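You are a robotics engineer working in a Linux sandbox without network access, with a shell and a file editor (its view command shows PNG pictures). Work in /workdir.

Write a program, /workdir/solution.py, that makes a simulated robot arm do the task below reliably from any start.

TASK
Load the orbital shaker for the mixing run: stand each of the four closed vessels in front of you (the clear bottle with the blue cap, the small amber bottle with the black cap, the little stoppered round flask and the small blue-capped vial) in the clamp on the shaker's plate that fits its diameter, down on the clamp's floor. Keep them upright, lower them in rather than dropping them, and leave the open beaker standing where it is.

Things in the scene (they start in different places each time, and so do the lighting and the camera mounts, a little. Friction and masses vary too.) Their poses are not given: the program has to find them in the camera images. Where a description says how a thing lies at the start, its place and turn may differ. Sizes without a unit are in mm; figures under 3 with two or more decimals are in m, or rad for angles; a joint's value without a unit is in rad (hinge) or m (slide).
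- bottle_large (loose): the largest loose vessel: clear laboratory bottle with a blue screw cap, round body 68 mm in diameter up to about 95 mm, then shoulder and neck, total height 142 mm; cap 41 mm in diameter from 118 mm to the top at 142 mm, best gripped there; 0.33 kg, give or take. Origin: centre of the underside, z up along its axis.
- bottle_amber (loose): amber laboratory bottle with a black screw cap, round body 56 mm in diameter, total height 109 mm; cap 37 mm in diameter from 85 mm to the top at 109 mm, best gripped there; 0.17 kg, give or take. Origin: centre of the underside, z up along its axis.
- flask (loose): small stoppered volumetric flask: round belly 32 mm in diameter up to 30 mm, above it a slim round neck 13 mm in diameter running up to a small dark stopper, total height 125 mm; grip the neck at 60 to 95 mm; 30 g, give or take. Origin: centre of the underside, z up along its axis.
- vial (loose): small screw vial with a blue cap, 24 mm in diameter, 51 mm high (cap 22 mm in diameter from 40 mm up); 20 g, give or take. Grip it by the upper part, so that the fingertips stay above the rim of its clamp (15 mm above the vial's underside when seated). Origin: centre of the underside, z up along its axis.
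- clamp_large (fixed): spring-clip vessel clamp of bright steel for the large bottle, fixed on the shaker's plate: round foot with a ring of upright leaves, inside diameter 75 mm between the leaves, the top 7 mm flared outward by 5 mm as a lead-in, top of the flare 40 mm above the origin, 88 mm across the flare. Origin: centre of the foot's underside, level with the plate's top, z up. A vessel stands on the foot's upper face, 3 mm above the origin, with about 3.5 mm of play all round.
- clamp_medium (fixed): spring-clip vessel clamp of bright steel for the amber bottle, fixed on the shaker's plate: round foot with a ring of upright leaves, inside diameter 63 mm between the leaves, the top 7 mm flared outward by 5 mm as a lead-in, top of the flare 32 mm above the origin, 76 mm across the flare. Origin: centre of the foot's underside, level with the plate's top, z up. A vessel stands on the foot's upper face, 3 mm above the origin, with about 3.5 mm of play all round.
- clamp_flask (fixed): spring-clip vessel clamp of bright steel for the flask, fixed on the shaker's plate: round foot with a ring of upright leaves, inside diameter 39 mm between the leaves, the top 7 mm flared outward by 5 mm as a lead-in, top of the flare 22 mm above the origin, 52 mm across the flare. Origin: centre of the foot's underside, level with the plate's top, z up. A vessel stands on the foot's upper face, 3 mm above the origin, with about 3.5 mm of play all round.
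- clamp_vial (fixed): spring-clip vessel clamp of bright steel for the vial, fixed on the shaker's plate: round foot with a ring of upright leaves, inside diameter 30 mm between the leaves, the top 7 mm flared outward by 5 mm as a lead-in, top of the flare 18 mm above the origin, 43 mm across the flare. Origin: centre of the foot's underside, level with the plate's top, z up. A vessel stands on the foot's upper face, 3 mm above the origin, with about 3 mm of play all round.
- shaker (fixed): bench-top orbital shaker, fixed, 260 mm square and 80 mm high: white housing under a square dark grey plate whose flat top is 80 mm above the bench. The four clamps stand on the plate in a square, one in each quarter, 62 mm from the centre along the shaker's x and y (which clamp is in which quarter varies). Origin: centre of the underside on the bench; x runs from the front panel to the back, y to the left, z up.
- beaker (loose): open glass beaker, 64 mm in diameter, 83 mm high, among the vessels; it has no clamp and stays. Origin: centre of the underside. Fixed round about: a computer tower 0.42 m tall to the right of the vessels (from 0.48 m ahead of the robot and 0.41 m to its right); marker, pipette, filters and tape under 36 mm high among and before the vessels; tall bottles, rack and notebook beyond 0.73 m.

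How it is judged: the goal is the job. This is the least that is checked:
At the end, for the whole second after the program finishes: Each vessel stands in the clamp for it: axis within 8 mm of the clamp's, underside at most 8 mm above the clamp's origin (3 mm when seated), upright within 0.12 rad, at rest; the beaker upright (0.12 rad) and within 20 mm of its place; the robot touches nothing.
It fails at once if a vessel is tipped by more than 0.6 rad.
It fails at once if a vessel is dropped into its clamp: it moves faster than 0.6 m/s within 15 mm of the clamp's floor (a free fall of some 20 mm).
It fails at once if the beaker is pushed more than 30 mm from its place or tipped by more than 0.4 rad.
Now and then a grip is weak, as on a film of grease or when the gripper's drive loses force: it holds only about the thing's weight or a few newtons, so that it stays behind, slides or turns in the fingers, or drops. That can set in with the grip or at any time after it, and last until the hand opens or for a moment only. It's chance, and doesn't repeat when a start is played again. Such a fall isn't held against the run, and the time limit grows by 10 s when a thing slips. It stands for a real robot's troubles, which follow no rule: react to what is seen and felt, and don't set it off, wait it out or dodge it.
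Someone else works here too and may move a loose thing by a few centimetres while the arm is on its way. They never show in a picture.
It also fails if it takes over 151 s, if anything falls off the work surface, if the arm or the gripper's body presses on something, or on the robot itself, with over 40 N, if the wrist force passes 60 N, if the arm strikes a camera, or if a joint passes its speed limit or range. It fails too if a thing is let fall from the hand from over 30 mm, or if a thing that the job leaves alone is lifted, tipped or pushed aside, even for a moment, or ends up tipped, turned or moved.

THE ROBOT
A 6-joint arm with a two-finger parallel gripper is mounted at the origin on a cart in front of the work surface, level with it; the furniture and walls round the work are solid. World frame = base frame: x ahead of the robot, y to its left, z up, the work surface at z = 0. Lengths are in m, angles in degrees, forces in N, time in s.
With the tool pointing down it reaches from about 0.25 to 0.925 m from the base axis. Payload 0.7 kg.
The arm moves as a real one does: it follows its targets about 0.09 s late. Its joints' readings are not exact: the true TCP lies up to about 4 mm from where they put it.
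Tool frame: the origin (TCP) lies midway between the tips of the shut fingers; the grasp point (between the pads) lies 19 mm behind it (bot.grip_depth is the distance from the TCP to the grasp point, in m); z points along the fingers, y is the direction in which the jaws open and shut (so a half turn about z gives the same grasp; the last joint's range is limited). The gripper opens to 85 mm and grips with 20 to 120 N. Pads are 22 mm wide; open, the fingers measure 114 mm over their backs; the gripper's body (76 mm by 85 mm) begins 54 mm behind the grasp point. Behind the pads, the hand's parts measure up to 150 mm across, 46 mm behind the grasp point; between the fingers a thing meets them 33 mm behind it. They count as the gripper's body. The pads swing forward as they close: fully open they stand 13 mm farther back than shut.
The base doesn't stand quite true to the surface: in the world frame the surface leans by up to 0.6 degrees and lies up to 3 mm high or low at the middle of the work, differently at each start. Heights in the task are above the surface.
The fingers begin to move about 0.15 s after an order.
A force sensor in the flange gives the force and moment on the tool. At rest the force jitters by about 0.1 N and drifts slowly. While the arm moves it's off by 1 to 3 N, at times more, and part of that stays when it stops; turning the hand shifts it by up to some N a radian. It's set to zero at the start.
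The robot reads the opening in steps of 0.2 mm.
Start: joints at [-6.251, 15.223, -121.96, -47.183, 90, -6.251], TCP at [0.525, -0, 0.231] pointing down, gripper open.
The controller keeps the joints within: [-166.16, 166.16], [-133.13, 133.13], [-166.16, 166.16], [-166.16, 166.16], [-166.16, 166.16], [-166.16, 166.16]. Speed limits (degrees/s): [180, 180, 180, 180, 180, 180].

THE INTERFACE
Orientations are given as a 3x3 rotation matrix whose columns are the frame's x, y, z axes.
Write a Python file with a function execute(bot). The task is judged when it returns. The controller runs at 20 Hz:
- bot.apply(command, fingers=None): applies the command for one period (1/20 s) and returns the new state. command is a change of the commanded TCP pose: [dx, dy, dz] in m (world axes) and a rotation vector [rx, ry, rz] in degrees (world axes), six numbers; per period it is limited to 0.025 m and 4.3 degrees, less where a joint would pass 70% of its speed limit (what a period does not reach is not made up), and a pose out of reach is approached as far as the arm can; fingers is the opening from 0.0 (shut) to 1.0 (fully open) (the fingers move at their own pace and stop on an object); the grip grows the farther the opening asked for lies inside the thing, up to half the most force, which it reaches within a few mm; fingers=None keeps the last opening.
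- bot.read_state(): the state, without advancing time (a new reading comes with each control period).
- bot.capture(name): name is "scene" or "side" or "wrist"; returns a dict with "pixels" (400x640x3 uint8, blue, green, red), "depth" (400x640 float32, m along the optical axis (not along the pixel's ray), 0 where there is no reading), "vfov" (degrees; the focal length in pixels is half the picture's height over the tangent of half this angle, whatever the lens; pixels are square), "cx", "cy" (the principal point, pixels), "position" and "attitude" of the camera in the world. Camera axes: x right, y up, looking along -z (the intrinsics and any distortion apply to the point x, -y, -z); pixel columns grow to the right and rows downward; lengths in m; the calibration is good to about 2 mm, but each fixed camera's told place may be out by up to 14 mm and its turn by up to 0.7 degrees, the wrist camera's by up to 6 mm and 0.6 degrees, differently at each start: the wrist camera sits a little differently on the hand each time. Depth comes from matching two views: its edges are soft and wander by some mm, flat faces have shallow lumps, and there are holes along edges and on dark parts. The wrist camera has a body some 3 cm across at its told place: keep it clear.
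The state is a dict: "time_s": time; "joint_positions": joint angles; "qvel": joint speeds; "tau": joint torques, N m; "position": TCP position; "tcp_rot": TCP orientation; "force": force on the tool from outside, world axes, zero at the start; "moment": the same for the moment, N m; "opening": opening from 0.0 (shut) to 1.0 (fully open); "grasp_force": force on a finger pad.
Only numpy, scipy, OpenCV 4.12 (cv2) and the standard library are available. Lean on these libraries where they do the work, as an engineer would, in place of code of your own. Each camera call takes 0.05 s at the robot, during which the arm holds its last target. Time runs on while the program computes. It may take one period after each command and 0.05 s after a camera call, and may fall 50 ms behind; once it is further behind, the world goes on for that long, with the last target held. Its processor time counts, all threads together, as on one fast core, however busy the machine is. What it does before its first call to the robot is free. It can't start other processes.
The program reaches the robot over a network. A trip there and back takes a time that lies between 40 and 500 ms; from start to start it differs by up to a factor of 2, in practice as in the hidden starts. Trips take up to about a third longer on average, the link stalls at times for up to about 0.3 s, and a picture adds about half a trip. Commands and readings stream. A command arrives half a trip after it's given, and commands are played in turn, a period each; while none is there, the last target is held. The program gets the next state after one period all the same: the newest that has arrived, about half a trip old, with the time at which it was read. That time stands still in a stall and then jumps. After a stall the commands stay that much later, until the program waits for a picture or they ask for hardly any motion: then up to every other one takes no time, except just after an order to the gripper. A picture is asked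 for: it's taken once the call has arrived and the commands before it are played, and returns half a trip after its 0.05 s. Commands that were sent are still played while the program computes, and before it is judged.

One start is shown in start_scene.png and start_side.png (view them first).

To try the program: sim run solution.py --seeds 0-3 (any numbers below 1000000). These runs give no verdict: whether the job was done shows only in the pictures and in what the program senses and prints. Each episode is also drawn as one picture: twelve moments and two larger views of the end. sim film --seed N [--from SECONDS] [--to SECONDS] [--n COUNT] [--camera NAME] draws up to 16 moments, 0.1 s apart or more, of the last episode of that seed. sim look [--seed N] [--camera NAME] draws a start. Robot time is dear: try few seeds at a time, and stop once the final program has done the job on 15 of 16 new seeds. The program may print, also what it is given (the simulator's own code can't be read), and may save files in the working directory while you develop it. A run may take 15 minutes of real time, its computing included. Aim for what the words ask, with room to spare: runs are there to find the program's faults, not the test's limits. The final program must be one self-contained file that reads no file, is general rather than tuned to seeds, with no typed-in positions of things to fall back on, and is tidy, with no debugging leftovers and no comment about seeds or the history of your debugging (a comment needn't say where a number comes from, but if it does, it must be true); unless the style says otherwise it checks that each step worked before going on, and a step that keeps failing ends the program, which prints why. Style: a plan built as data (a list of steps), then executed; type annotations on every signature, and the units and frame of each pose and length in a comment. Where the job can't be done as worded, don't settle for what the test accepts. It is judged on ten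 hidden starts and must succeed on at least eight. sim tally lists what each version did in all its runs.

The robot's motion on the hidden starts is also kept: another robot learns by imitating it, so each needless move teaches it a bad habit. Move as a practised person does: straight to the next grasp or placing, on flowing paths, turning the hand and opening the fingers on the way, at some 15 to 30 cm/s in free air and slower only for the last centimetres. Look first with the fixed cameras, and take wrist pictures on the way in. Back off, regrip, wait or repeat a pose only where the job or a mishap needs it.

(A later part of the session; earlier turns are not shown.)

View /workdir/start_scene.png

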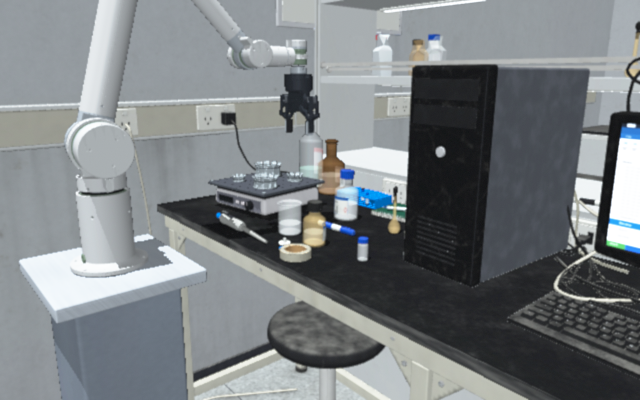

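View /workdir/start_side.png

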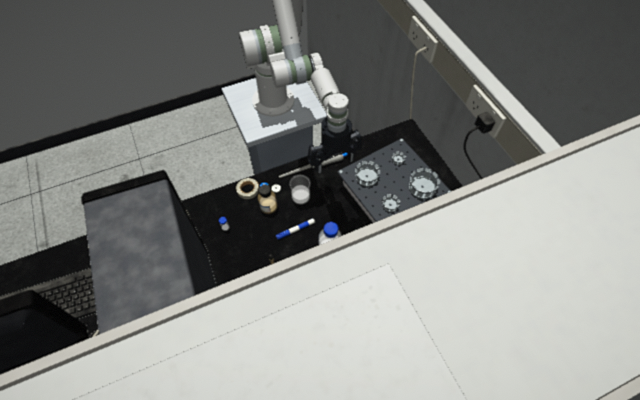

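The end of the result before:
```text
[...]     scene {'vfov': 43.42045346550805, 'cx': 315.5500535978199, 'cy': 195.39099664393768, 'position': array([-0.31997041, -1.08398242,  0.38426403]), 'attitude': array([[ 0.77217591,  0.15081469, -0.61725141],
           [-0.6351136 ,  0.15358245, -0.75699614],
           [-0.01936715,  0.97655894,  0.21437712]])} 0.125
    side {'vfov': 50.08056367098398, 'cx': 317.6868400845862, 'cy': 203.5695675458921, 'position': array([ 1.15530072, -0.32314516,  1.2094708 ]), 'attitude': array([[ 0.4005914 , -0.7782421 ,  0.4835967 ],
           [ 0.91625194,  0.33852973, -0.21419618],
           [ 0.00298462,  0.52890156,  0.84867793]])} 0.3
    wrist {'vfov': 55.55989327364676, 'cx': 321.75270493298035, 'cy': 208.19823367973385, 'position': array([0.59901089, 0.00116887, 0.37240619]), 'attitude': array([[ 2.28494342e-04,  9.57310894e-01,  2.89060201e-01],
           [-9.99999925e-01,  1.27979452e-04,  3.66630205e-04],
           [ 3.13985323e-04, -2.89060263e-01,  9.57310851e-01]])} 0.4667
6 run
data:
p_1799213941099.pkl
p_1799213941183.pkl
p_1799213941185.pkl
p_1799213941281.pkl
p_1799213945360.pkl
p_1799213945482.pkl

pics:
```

```bash
cd /workdir; cat > v.py <<'E'
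import pickle,glob,cv2,numpy as np
F=sorted(glob.glob('data/p_*.pkl'))
D=[pickle.load(open(f,'rb')) for f in F]
def cloud(c):
    f=200/np.tan(np.radians(c['vfov'])/2); v,u=np.mgrid[:400,:640]; d=c['depth']
    P=np.stack([(u-c['cx'])/f*d,-(v-c['cy'])/f*d,-d],-1)
    return P@c['attitude'].T+c['position']
def hv(c):
    z=cloud(c)[...,2]; im=cv2.applyColorMap(np.clip((z+.02)/.18*255,0,255).astype('u1'),cv2.COLORMAP_TURBO); im[c['depth']==0]=0; return im
if __name__=='__main__':
  for n,(x0,y0,x1,y1) in dict(scene=(190,140,450,290),side=(190,130,470,290),wrist=(0,0,640,400)).items():
    rows=[]
    for d in D:
        c=d[n]; rows.append(np.hstack([cv2.resize(i[y0:y1,x0:x1],(780,450),interpolation=cv2.INTER_NEAREST) for i in(c['pixels'],hv(c))]))
    cv2.imwrite(f'pics/{n}.png',np.vstack(rows[:3]));cv2.imwrite(f'pics/{n}2.png',np.vstack(rows[3:]))
E
python3 v.py
```

View /workdir/pics/scene.png

View /workdir/pics/side.png

View /workdir/pics/wrist.png

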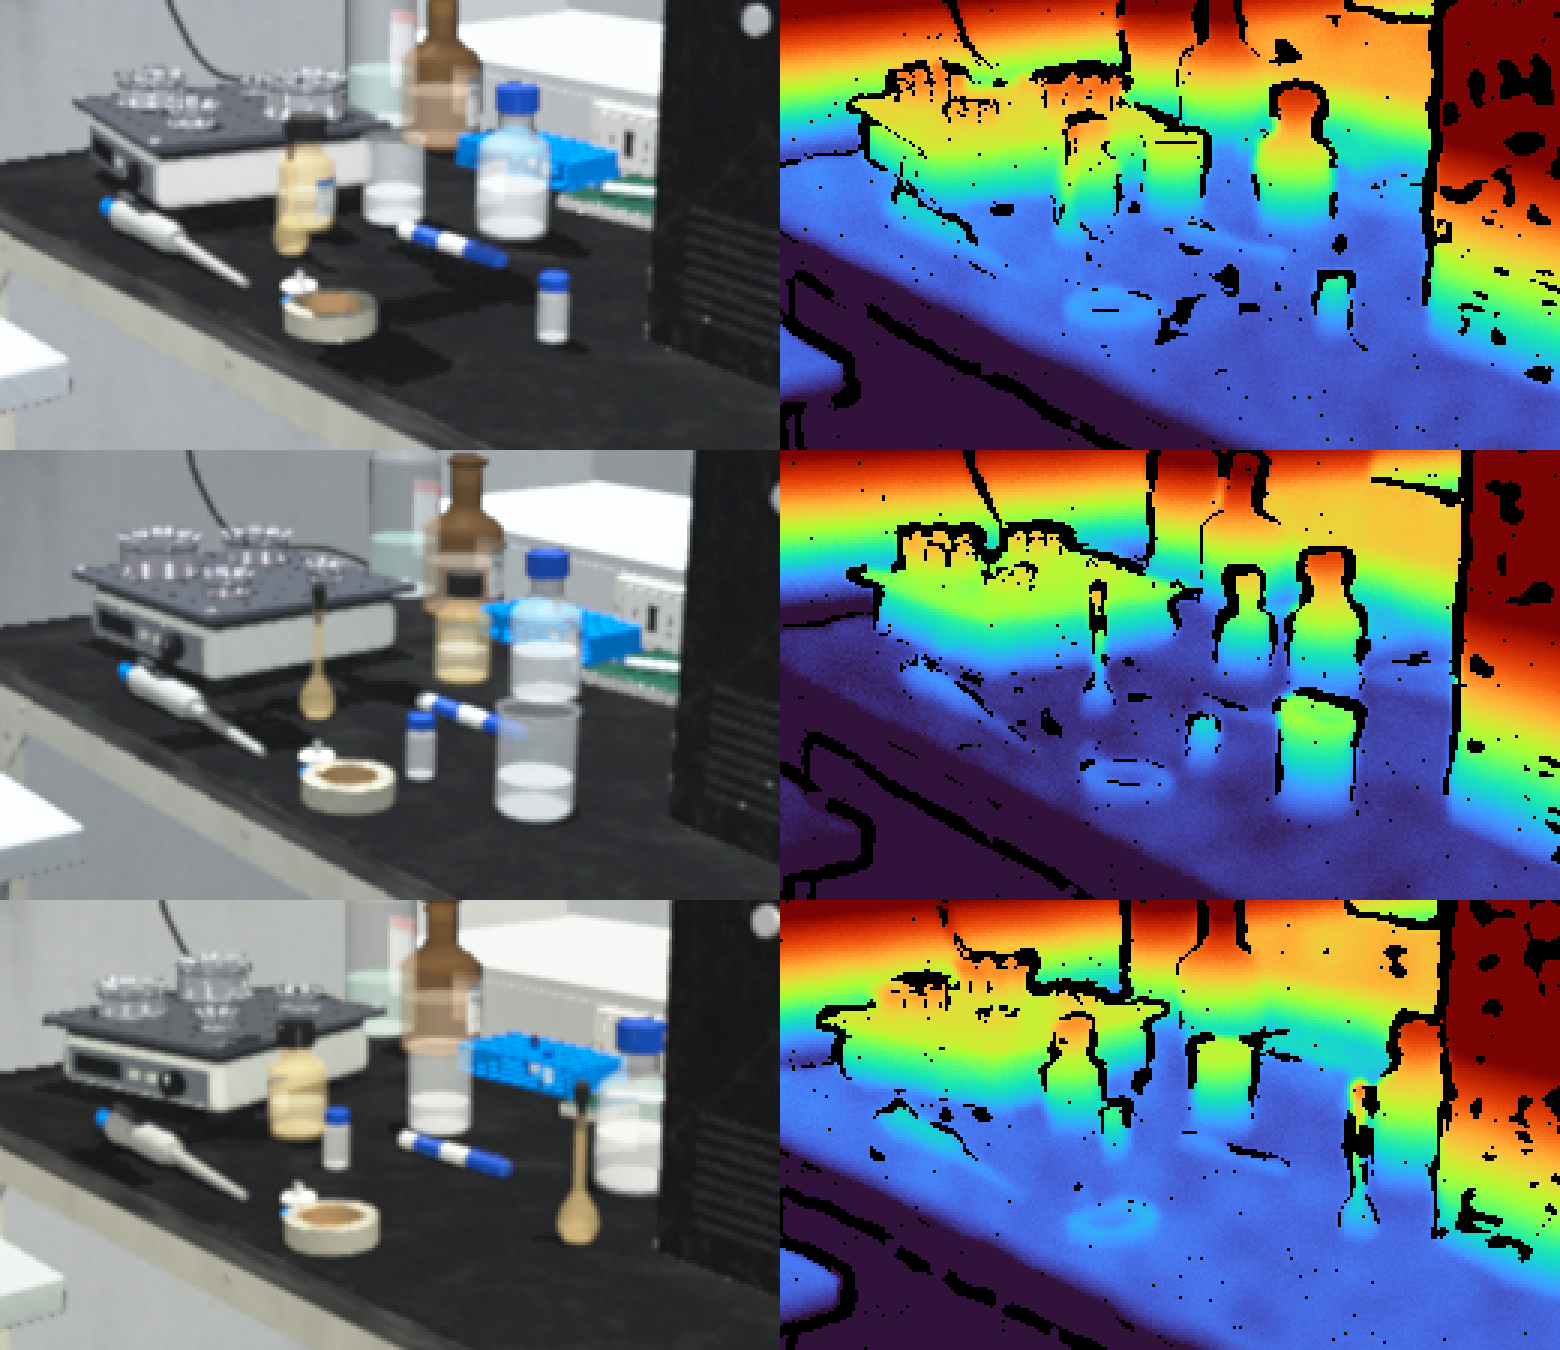

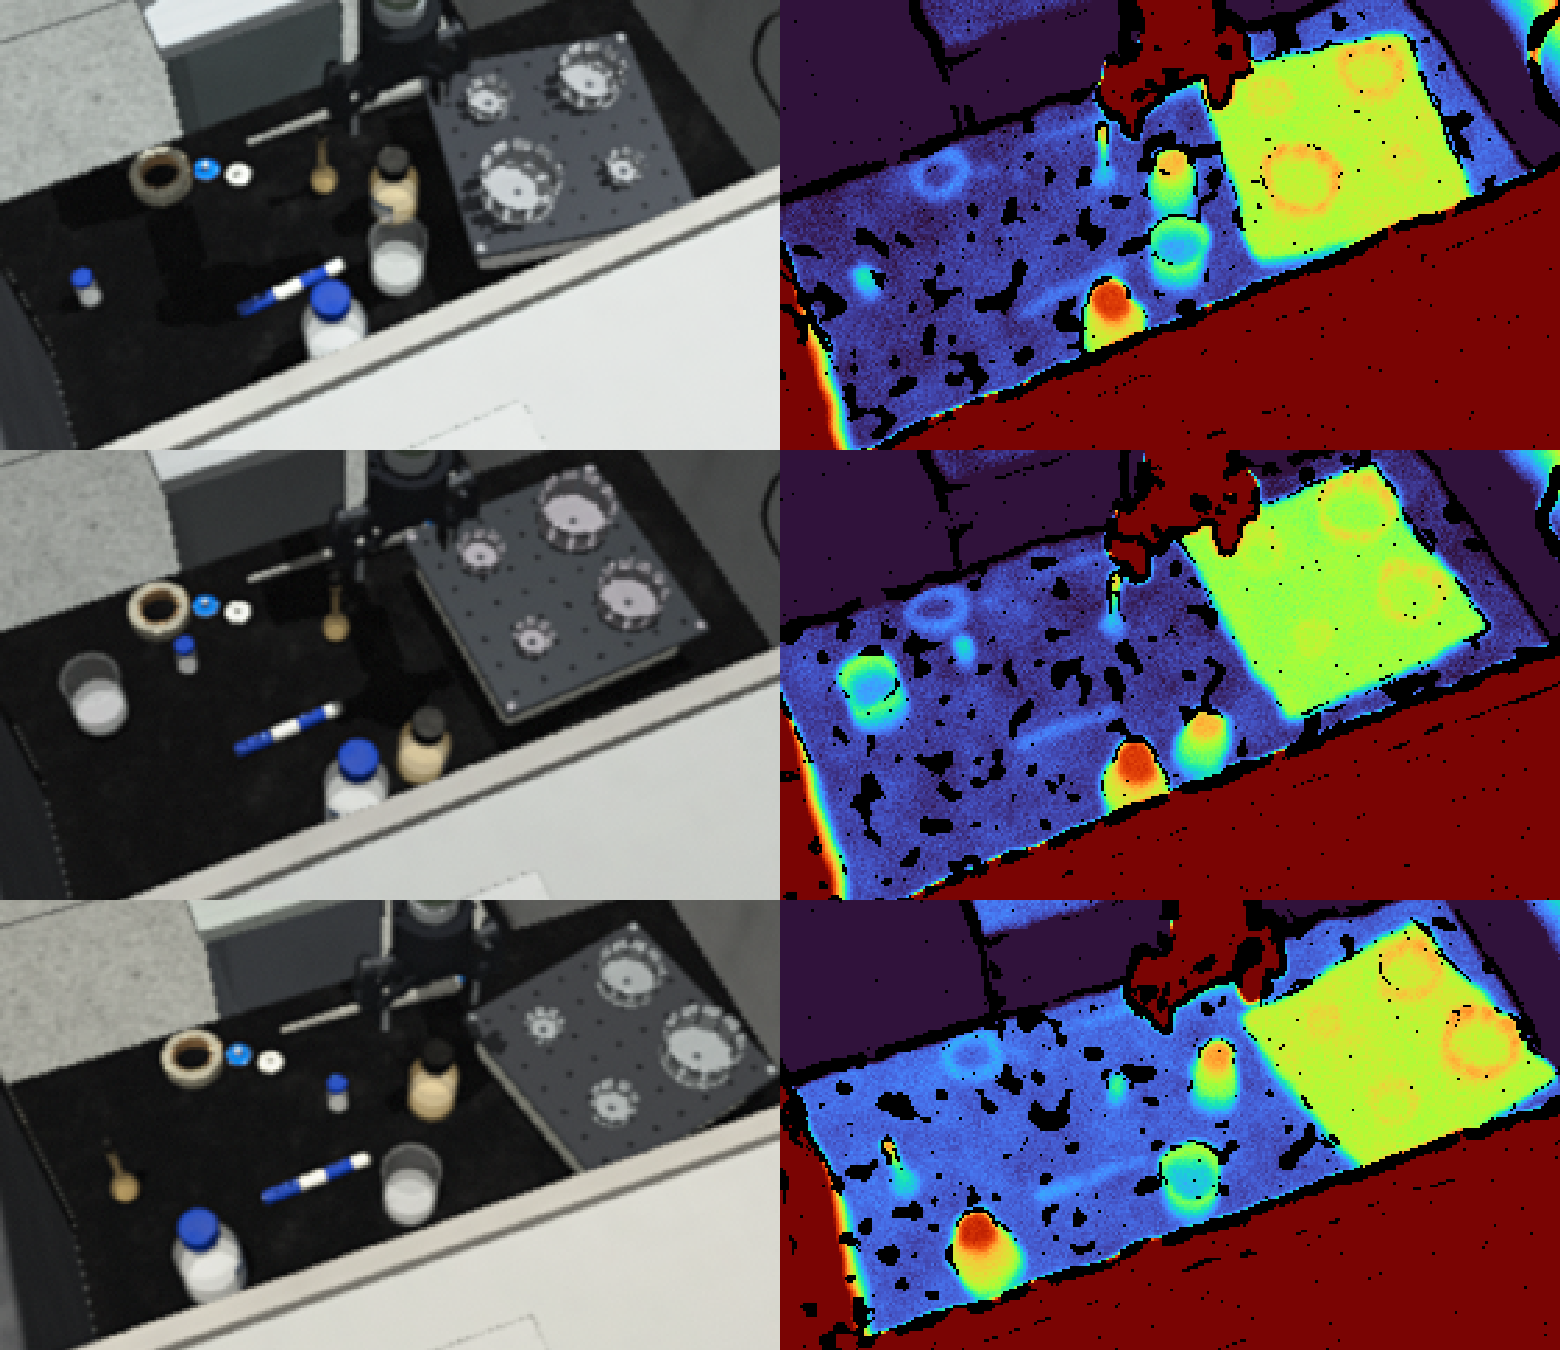

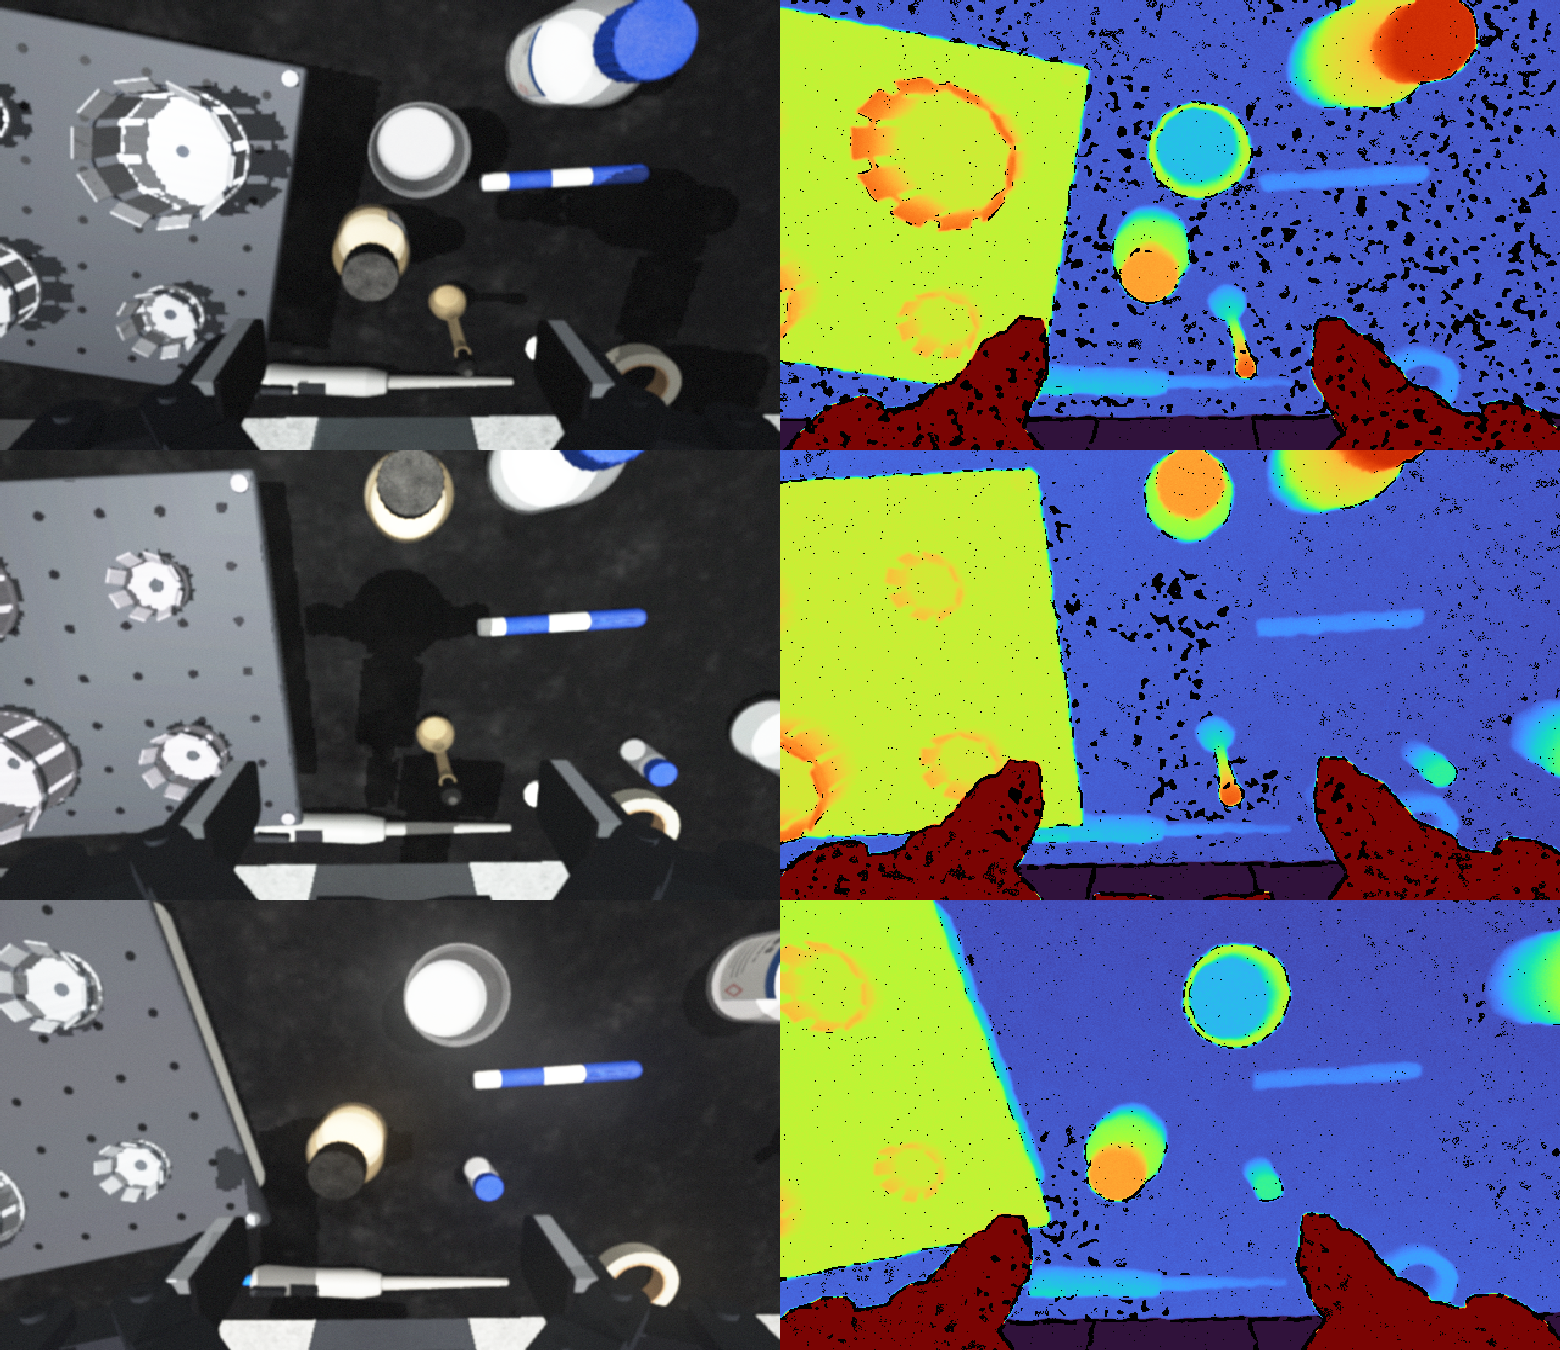

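```bash
cd /workdir; cat > v2.py <<'E'
from v import *
rows=[]
for d in D:
    r=[]
    for n in ['scene','side','wrist']:
        c=d[n];P=cloud(c)[c['depth']>0]
        P=P[(P[:,0]>.3)&(P[:,0]<.9)&(abs(P[:,1])<.5)&(P[:,2]<.2)&(P[:,2]>-.03)]
        H=np.full((300,500),-1.);np.maximum.at(H,(((.9-P[:,0])/.002).astype(int),((.5-P[:,1])/.002).astype(int)),P[:,2])
        H=cv2.dilate(H,np.ones((2,2)))
        im=cv2.applyColorMap(np.clip((H+.02)/.18*255,0,255).astype('u1'),cv2.COLORMAP_TURBO); im[H<-.5]=0
        im[::50]=90;im[:,::50]=90
        r.append(im)
    rows.append(np.hstack(r))
cv2.imwrite('pics/top.png',np.vstack(rows))
c=D[0]['side'];P=cloud(c)[c['depth']>0];c=D[0]['scene'];P=np.vstack([P,cloud(c)[c['depth']>0]])
for z in np.arange(.15,1.1,.05):
    Q=P[(P[:,2]>z)&(P[:,2]<z+.05)&(P[:,0]>.66)&(abs(P[:,1])<.35)]
    R=P[(P[:,2]>z)&(P[:,2]<z+.05)&(P[:,0]>.3)&(P[:,0]<.72)&(P[:,1]>.25)]
    print(round(z,2),len(Q),np.percentile(Q[:,0],[0,2]) if len(Q) else '',np.percentile(R[:,1],[0,2]) if len(R) else '')
E
python3 v2.py
```

View /workdir/pics/top.png

View /workdir/pics/wrist2.png

```text
0.15 406 [0.71266491 0.78407547] [0.49587274 0.50789988]
0.2 61 [0.71675365 0.71868486] [0.44288454 0.45860458]
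0.25 44 [0.67545421 0.68474522] [0.25228938 0.44560996]
0.3 5 [0.77361228 0.77390401] [0.46093693 0.47681501]
0.35 294 [0.6712091  0.69072244] [0.27651111 0.53066058]
0.4 379 [0.66459448 0.81079732] [0.27808757 0.52863388]
0.45 551 [0.83394941 0.94707528] [0.26571145 0.52865375]
0.5 298 [0.86285949 1.04559887] [0.2542336  0.52840851]
0.55 18 [0.87379097 0.87607908] [0.25208346 0.52513568]
0.6 22 [0.89564902 0.89732896] [0.25254846 0.52123184]
0.65 56420 [0.92128384 0.95246479] [0.51242984 0.52630448]
0.7 22624 [0.93697792 0.95089441] [0.5355158  0.53683064]
0.75 0  
0.8 0  
0.85 0  
0.9 0  
0.95 0  
1.0 0  
1.05 0
```

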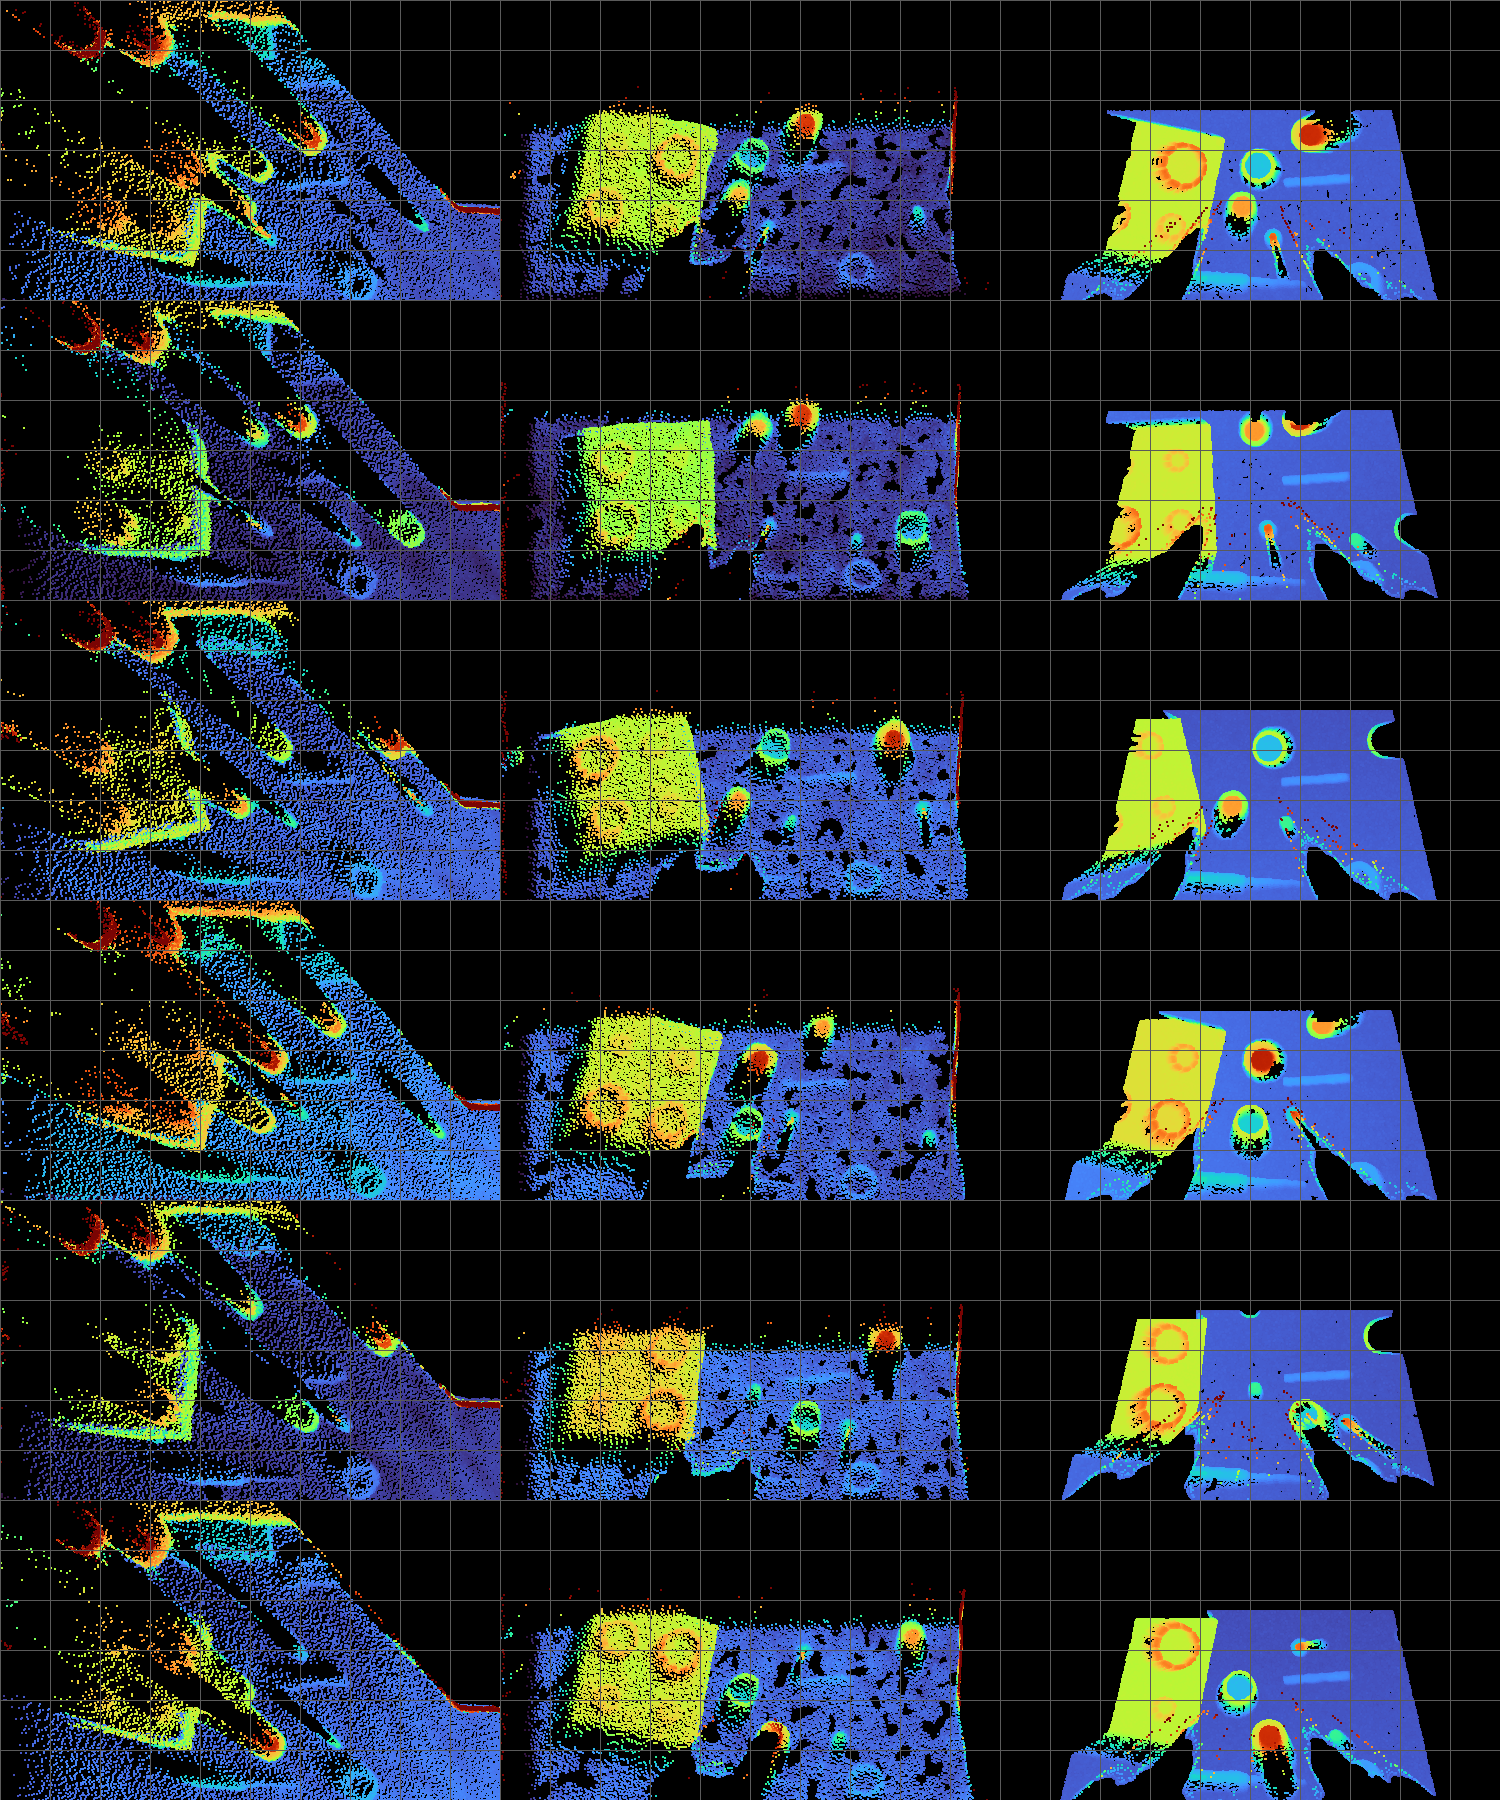

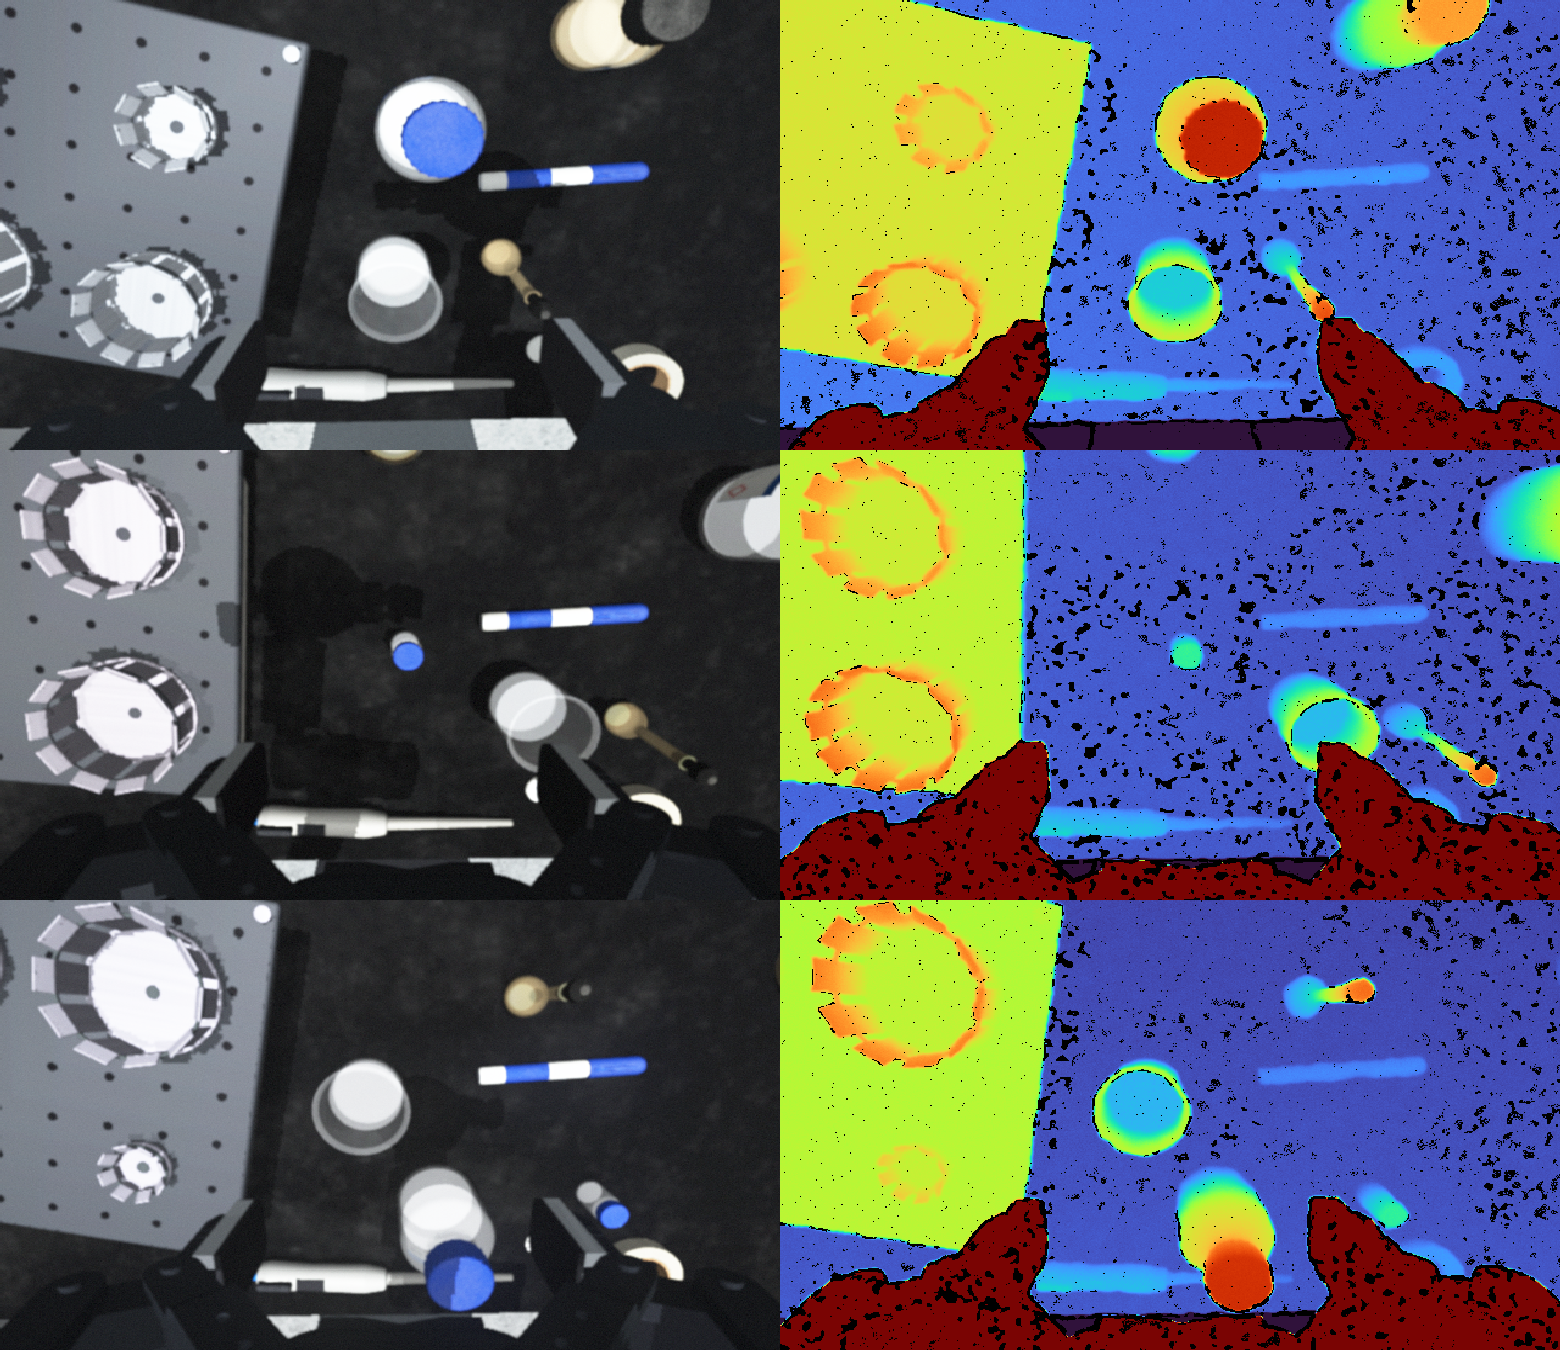

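```bash
cd /workdir; python3 -c "import matplotlib; print(matplotlib.__version__)"; cat > v3.py <<'E'
from v import *
def good(c,k=0.02):
    d=c['depth'];K=np.ones((3,3));dd=np.where(d>0,d,9).astype('f4')
    return (d>0)&(cv2.dilate(d,K)-cv2.erode(dd,K)<k*d)
def plot(sets,xr,yr,s,g):
    im=np.full((int((yr[1]-yr[0])*s),int((xr[1]-xr[0])*s),3),255,'u1')
    for x in np.arange(np.ceil(xr[0]/g)*g,xr[1],g):
        u=int((x-xr[0])*s);cv2.line(im,(u,0),(u,9999),(210,210,210));cv2.putText(im,'%g'%round(x,1),(u,12),0,.35,(0,0,0))
    for y in np.arange(np.ceil(yr[0]/g)*g,yr[1],g):
        u=int((yr[1]-y)*s);cv2.line(im,(0,u),(9999,u),(210,210,210));cv2.putText(im,'%g'%round(y,1),(0,u),0,.35,(0,0,0))
    C=[(255,0,0),(0,160,0),(0,0,255),(200,0,200),(0,150,200),(0,0,0)]
    for i,P in enumerate(sets):
        u=((P[:,0]-xr[0])*s).astype(int);v=((yr[1]-P[:,1])*s).astype(int);m=(u>=0)&(v>=0)&(u<im.shape[1])&(v<im.shape[0]);im[v[m],u[m]]=C[i%6]
    return im
if __name__=='__main__':
    S=[]
    for d in D:
        c=d['wrist'];s=d['state'];P=(cloud(c)[good(c,.05)]-s['position'])@s['tcp_rot']*1000;S.append(P[P[:,2]<20])
        print((c['position']-s['position'])@s['tcp_rot'],(s['tcp_rot'].T@c['attitude']).round(5).tolist())
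    S=[S[0],S[2],S[4]]
    a=plot([p[:,[1,2]] for p in S],(-80,80),(-80,0),6,10);b=plot([p[p[:,1]>0][:,[0,2]] for p in S],(-40,50),(-80,0),6,10)
    c_=plot([p[p[:,2]>-45][:,[1,0]] for p in S],(-75,75),(-20,20),10,10)
    A=[cloud(D[2][n])[good(D[2][n])]*1000 for n in('scene','side')];A=[p[(p[:,2]>200)&(abs(p[:,1])<300)&(p[:,0]<700)] for p in A]
    e=plot([p[p[:,2]<560][:,[0,1]] for p in A],(200,700),(-250,150),1.5,50);f=plot([p[:,[0,2]] for p in A],(200,700),(200,600),1.5,50)
    cv2.imwrite('pics/g.png',np.vstack([np.hstack([a,b]),c_,cv2.erode(np.hstack([e,f]),np.ones((2,2)))]))
E
python3 v3.py
```

View /workdir/pics/g.png

```text
[ 0.07414319 -0.00115657 -0.14171637] [[0.00022, 0.9577, 0.28778], [1.0, -8e-05, -0.00051], [-0.00047, 0.28778, -0.9577]]
[ 0.07414622 -0.00114381 -0.14172098] [[0.00022, 0.9577, 0.28778], [1.0, -8e-05, -0.00051], [-0.00047, 0.28778, -0.9577]]
[ 0.07414553 -0.00114335 -0.14172007] [[0.00022, 0.9577, 0.28778], [1.0, -8e-05, -0.00051], [-0.00047, 0.28778, -0.9577]]
[ 0.07414456 -0.00113919 -0.14171812] [[0.00022, 0.9577, 0.28778], [1.0, -8e-05, -0.00051], [-0.00047, 0.28778, -0.9577]]
[ 0.07414353 -0.00115402 -0.14171513] [[0.00022, 0.9577, 0.28778], [1.0, -8e-05, -0.00051], [-0.00047, 0.28778, -0.9577]]
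[ 0.07414568 -0.00114029 -0.14172087] [[0.00022, 0.9577, 0.28778], [1.0, -8e-05, -0.00051], [-0.00047, 0.28778, -0.9577]]
Traceback (most recent call last):
  File "<string>", line 1, in <module>
    import matplotlib; print(matplotlib.__version__)
    ^^^^^^^^^^^^^^^^^
ModuleNotFoundError: No module named 'matplotlib'
```

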